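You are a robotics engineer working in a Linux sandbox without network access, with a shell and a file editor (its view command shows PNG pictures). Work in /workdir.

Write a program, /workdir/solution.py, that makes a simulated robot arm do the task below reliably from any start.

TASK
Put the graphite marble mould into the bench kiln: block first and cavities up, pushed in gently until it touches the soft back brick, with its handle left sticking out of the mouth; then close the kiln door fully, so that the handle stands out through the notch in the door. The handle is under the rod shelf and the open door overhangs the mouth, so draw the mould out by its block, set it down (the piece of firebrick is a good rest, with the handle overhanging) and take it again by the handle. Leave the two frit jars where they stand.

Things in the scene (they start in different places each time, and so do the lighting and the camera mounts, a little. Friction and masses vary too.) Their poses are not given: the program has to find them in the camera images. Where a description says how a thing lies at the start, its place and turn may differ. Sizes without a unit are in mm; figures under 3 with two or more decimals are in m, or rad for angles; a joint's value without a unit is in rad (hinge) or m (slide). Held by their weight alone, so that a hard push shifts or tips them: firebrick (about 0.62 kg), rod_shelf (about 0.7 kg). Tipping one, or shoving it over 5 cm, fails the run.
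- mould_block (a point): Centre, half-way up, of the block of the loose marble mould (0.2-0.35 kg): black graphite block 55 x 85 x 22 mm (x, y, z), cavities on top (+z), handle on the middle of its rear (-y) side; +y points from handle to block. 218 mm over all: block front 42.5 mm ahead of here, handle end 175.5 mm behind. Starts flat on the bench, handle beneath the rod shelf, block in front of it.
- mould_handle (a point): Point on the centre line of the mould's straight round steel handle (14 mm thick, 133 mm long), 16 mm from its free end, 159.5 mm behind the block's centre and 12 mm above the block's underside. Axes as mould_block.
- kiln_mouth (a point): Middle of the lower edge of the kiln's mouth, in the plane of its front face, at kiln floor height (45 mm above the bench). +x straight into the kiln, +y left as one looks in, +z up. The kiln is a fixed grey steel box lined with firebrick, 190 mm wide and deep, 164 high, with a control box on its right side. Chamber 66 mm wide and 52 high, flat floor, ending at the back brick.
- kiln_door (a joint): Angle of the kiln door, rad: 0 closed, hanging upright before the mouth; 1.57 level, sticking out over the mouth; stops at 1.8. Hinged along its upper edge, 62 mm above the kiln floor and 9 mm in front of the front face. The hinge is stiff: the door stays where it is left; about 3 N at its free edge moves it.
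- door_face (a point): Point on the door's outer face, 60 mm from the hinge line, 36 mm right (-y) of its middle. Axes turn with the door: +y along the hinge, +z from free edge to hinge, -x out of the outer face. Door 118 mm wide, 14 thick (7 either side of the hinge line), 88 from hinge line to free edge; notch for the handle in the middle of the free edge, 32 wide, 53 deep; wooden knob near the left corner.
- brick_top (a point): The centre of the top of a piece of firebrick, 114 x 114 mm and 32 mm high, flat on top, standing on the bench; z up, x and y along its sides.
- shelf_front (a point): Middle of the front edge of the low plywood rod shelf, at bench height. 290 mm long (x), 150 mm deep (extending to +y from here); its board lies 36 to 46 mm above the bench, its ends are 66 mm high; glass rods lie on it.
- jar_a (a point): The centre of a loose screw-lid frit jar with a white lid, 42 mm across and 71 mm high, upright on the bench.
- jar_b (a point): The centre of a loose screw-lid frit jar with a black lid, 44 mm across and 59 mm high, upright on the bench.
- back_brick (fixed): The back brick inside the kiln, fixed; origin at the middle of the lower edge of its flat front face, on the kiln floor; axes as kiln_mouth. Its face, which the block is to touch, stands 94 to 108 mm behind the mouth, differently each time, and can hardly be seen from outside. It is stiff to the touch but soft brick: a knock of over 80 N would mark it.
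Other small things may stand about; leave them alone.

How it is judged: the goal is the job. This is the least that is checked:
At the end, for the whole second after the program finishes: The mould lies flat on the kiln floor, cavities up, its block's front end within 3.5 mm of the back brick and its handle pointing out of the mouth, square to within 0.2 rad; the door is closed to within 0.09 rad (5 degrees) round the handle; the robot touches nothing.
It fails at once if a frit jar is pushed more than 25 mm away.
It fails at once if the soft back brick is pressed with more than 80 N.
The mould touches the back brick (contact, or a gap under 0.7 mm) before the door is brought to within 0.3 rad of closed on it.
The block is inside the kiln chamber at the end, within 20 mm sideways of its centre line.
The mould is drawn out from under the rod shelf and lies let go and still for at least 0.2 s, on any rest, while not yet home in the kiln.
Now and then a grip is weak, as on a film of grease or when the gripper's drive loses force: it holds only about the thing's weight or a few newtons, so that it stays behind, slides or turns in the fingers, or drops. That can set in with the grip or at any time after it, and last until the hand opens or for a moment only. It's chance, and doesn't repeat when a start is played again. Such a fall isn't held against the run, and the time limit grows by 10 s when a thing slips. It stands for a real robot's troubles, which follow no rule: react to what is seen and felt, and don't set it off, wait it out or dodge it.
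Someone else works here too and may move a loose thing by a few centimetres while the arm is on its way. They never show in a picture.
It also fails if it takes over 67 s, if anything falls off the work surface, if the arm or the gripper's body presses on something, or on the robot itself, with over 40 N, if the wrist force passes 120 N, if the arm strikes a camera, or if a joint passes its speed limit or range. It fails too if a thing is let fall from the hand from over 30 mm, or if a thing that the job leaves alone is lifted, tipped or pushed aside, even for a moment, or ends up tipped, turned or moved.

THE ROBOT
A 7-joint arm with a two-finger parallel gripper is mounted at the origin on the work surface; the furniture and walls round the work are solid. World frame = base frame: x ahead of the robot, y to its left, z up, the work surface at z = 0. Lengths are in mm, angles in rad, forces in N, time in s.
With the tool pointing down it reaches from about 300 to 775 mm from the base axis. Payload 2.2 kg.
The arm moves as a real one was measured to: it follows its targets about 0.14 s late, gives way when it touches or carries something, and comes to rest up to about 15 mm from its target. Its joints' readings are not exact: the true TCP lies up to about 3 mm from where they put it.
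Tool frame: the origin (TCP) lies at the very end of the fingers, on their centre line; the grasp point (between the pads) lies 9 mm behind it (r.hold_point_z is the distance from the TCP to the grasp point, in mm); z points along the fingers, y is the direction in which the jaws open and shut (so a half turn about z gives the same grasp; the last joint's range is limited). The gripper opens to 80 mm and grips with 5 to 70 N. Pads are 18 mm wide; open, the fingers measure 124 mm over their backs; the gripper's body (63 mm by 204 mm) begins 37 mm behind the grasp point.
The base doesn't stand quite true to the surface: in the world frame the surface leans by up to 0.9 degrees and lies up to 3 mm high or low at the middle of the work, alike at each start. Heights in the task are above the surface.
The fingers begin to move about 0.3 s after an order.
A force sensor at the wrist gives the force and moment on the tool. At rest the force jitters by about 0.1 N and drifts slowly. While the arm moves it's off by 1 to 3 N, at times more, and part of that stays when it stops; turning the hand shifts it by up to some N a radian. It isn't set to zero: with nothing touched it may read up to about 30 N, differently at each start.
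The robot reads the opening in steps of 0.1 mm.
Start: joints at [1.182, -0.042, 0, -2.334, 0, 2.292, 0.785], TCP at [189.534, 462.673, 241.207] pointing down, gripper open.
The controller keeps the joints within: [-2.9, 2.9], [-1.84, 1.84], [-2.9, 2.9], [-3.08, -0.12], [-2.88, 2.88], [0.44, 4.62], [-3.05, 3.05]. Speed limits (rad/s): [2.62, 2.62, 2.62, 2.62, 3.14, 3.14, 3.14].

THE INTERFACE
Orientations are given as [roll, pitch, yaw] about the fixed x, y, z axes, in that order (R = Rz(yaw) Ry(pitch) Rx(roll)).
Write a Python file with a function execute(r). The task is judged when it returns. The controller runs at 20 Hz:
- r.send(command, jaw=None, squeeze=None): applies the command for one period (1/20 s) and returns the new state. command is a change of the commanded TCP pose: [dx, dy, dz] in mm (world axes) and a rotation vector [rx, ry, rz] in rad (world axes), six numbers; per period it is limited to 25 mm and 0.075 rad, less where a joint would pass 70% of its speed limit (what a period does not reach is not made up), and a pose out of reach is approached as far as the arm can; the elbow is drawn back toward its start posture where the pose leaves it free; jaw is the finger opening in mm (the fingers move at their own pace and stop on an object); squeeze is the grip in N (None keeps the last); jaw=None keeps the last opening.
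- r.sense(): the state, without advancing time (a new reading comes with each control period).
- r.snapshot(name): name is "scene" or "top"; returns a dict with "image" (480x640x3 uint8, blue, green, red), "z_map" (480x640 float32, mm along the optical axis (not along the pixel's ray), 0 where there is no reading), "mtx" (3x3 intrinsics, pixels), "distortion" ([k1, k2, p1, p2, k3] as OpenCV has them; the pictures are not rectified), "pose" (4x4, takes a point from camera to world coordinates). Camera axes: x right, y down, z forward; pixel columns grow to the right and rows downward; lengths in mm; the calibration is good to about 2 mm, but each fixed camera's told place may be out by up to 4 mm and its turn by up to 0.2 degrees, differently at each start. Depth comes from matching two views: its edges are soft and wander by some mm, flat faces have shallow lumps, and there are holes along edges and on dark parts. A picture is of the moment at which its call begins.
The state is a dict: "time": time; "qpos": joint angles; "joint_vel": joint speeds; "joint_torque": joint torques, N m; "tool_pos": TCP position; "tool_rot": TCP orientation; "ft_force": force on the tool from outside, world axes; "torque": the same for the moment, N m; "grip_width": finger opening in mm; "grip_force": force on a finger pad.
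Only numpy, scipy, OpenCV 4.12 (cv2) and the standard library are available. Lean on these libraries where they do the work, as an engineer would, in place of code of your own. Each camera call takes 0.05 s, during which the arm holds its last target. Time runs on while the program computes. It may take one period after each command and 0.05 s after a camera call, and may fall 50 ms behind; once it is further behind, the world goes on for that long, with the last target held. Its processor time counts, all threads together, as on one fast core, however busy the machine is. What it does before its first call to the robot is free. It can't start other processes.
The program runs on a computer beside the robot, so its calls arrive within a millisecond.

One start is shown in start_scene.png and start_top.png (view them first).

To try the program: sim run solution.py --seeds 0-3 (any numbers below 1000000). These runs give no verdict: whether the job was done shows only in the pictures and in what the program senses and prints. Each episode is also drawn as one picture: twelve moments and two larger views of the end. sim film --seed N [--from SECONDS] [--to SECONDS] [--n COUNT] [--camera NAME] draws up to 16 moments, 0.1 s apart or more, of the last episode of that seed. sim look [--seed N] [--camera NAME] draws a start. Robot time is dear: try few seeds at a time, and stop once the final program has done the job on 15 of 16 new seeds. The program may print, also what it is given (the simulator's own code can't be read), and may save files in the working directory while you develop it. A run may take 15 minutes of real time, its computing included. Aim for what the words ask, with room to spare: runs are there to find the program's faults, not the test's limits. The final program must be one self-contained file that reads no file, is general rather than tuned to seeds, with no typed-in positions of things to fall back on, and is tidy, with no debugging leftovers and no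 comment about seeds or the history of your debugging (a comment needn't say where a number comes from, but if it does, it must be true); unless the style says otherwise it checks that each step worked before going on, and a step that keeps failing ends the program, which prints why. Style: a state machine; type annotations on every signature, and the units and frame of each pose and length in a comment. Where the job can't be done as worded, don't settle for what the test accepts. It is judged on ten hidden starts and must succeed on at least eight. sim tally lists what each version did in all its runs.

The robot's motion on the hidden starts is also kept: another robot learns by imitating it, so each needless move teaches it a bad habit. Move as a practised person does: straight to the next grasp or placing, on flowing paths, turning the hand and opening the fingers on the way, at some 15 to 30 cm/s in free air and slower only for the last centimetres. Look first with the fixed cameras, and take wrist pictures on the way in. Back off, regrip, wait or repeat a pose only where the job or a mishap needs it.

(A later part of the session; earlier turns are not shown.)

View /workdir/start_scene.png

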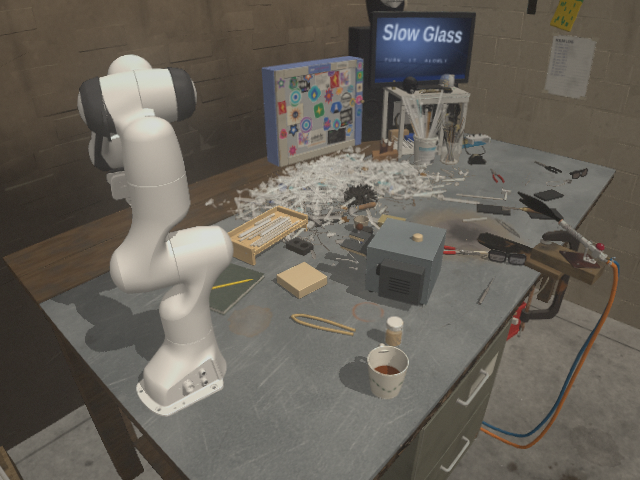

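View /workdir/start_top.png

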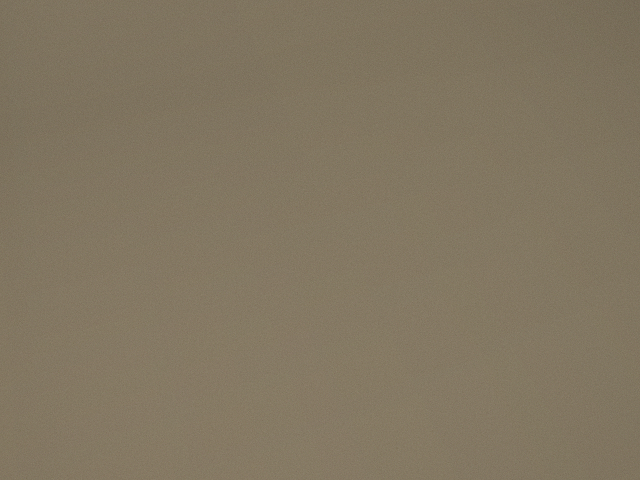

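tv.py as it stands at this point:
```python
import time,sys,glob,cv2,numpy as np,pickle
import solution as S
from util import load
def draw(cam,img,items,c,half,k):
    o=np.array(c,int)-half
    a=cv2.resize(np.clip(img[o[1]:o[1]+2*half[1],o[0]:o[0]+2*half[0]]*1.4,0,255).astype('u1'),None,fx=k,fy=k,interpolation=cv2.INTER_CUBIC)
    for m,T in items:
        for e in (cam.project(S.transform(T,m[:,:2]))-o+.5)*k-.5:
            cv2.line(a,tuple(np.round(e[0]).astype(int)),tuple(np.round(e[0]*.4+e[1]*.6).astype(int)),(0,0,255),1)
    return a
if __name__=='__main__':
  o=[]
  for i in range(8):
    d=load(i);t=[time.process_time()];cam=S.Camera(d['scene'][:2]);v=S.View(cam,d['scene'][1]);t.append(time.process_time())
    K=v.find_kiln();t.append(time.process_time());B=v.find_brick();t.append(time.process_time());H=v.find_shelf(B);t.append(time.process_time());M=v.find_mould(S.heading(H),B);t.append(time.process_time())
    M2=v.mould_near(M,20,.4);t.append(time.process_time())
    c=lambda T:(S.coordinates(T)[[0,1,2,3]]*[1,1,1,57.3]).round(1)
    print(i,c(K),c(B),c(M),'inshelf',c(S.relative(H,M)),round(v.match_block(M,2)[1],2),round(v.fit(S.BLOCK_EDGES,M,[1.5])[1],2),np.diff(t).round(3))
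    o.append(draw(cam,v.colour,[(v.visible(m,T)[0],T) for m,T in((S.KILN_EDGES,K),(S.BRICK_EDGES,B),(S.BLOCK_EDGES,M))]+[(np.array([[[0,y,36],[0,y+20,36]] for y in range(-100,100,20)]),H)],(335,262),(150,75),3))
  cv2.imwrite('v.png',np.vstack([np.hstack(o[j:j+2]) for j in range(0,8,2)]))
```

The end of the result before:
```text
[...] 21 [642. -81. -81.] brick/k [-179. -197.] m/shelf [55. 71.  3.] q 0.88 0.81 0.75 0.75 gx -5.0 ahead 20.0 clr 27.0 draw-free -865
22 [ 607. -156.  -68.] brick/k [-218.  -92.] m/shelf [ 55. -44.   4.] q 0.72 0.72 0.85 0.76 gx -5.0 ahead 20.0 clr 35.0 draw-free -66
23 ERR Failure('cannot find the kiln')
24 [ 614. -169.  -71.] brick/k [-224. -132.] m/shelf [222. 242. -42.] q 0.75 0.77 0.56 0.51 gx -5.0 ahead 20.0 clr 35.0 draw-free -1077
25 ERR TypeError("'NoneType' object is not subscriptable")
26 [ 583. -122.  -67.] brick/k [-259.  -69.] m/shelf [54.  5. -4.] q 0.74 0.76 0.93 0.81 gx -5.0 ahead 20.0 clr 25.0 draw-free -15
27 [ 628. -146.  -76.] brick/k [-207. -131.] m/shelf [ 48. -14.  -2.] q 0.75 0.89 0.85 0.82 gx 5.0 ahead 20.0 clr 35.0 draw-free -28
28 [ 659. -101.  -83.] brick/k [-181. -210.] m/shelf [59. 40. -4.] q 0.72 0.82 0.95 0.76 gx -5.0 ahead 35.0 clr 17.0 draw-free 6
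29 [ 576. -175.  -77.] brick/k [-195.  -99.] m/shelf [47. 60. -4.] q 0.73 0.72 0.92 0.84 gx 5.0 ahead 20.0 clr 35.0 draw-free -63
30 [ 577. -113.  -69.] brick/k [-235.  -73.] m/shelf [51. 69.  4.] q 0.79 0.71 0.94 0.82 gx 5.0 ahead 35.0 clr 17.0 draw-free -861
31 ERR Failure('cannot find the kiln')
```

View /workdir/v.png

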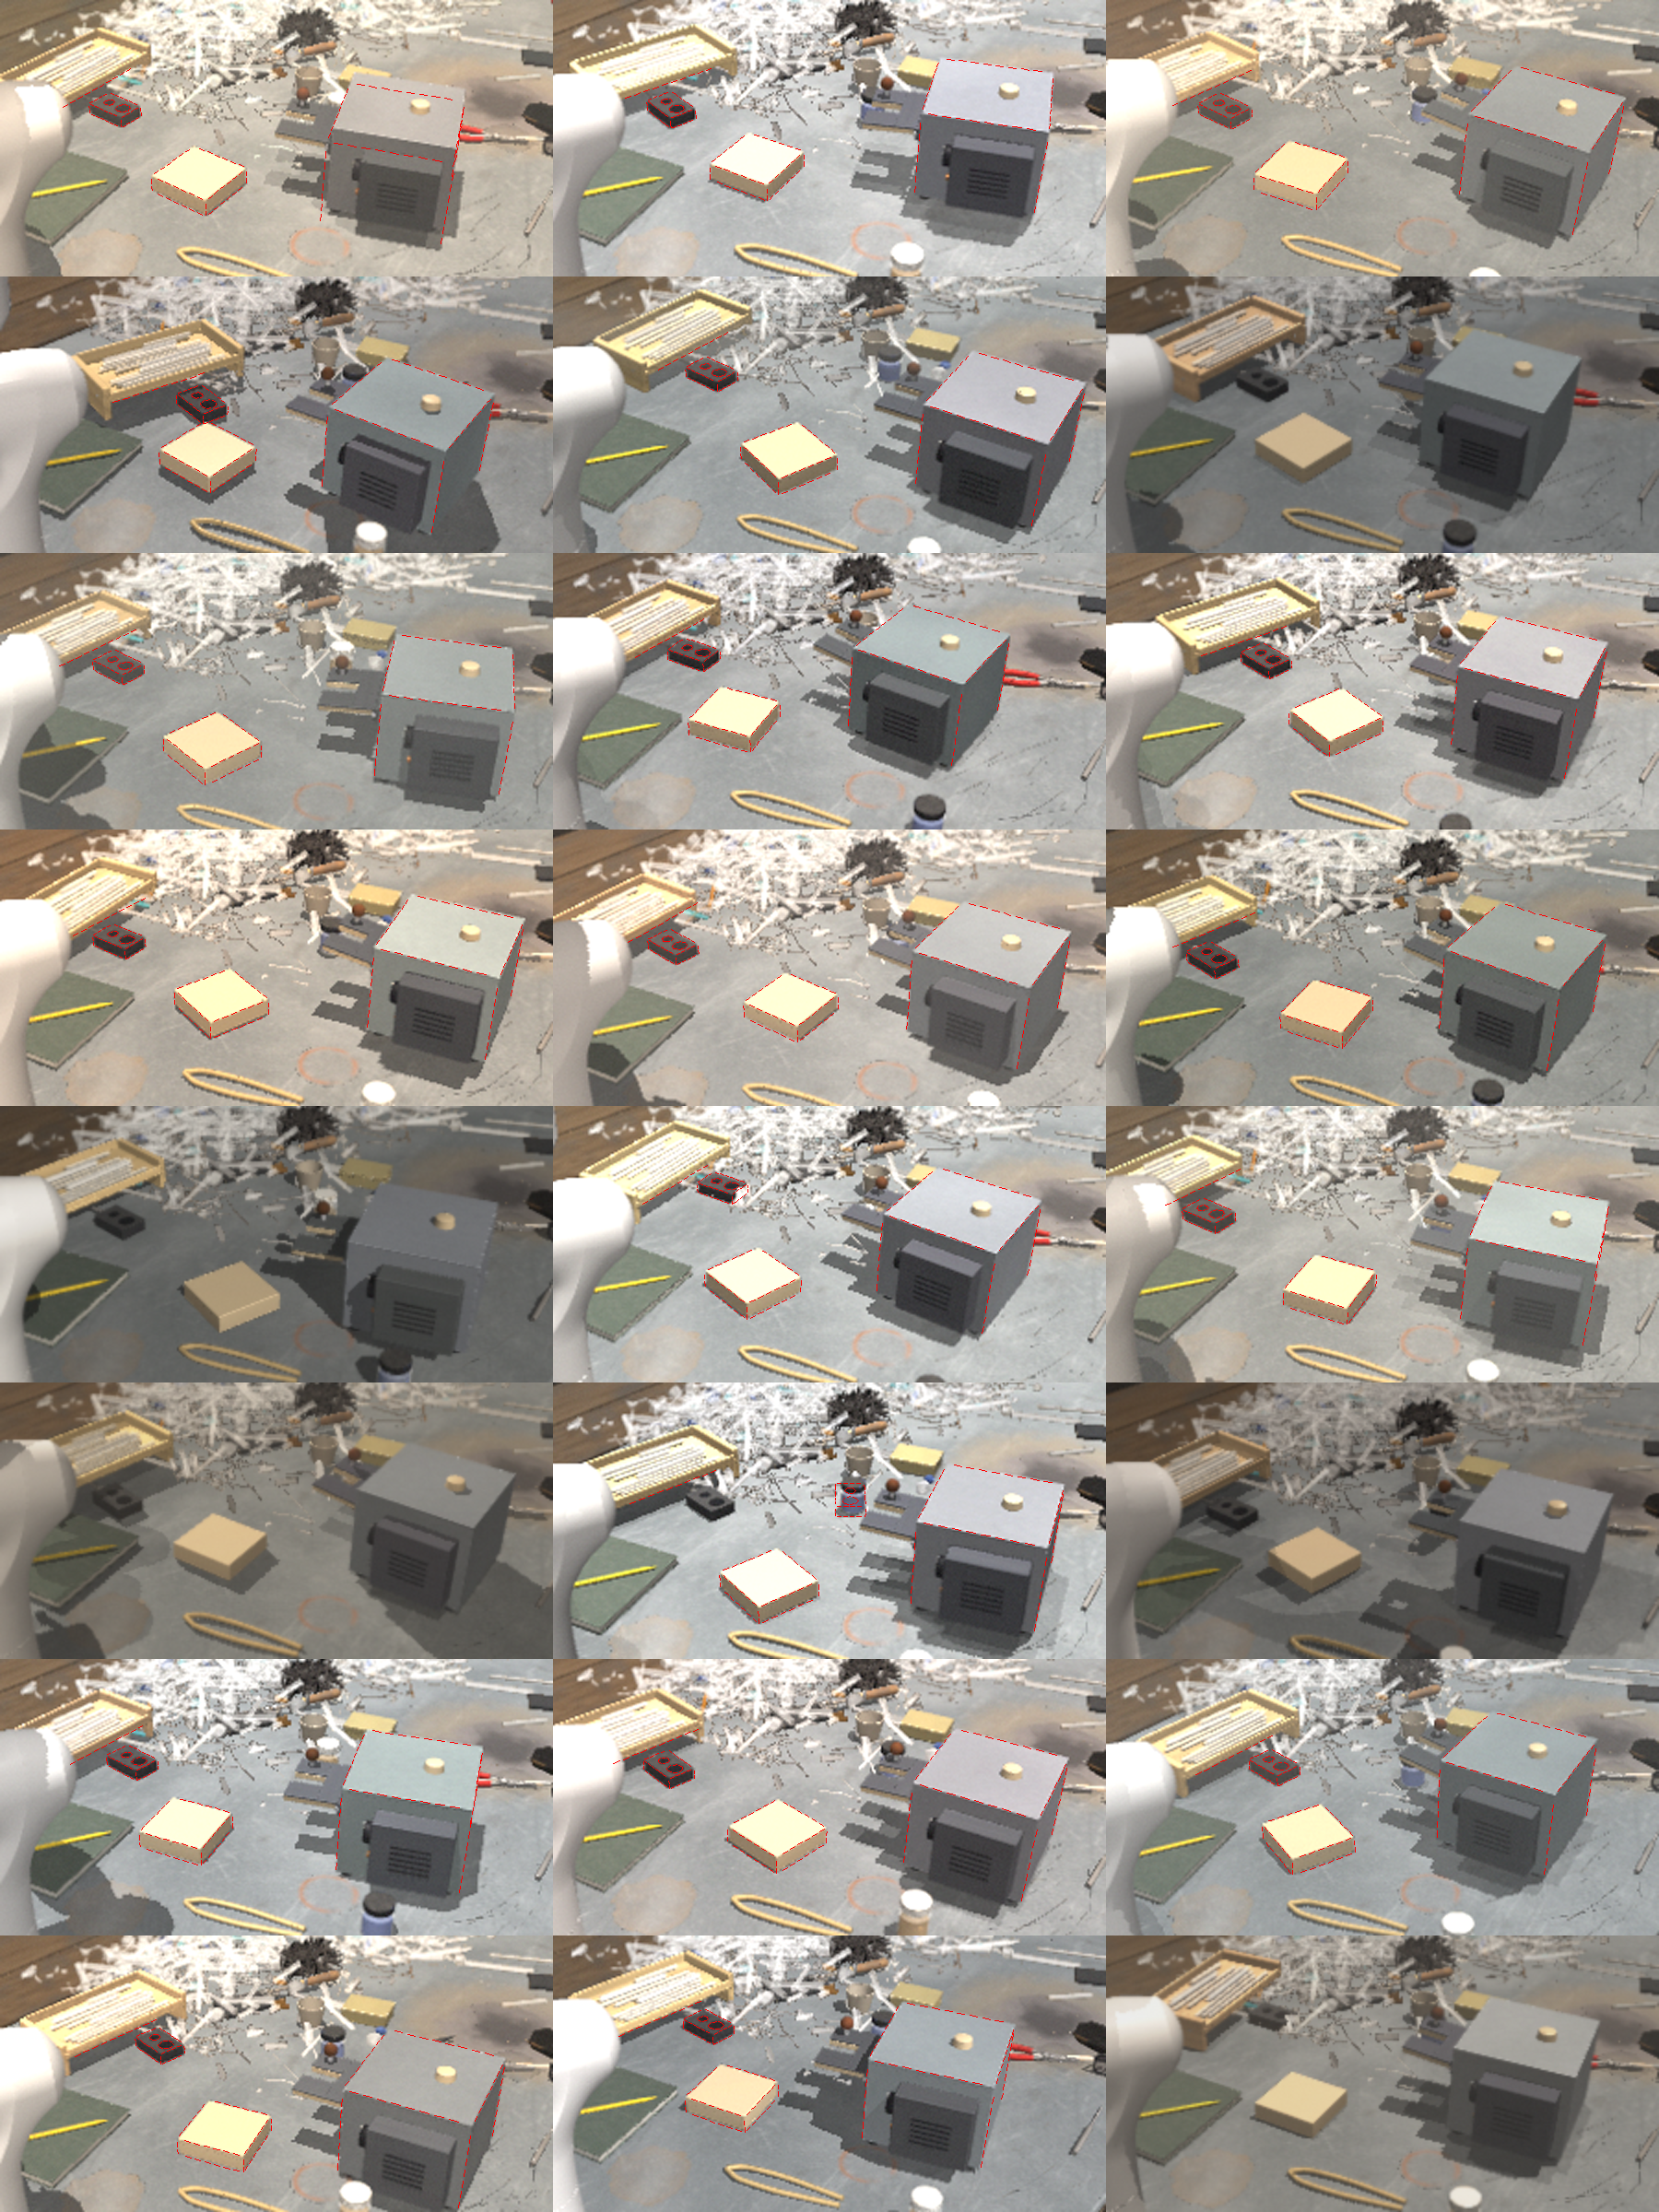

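```bash
cd /workdir; cat > t3.py <<'E'
from tv import *
o=[]
for i in (8,13,20,23,24,25,31,21,11):
    d=load(i);cam=S.Camera(d['scene'][:2]);v=S.View(cam,d['scene'][1]);P=cam.cloud(v.depth)
    top=S.without_specks(S.within_reach(P)&(abs(P[...,2]-164)<9))>0
    br=S.without_specks(S.within_reach(P)&(abs(P[...,2]-25)<17)&v.tan()[::2,::2])>0
    up=lambda m:cv2.resize(m.astype('u1'),None,fx=2,fy=2,interpolation=0)>0
    im=np.clip(v.colour*1.4,0,255).astype('u1');im[up(top),1]=255;im[up(br),0]=255
    B=v.find_brick();print(i,B is not None,B is not None and v.find_mould(S.heading(v.find_shelf(B)),B) is not None,(v.depth[225:265,235:290]==0).mean())
    o.append(np.vstack([cv2.resize(im[187:337,190:490],None,fx=2,fy=2),cv2.resize(np.clip(v.colour[220:265,220:295]*2,0,255).astype('u1'),None,fx=8,fy=8,interpolation=cv2.INTER_CUBIC)]))
cv2.imwrite('v.png',np.vstack([np.hstack(o[j:j+3]) for j in range(0,9,3)]))
E
python3 t3.py
```

View /workdir/v.png

```text
8 True True 0.022272727272727274
13 True True 0.019545454545454546
20 True False 0.023636363636363636
23 True True 0.05136363636363636
24 True True 0.056363636363636366
25 True False 0.038636363636363635
31 True True 0.017272727272727273
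21 True True 0.06636363636363636
11 True True 0.07363636363636364
```

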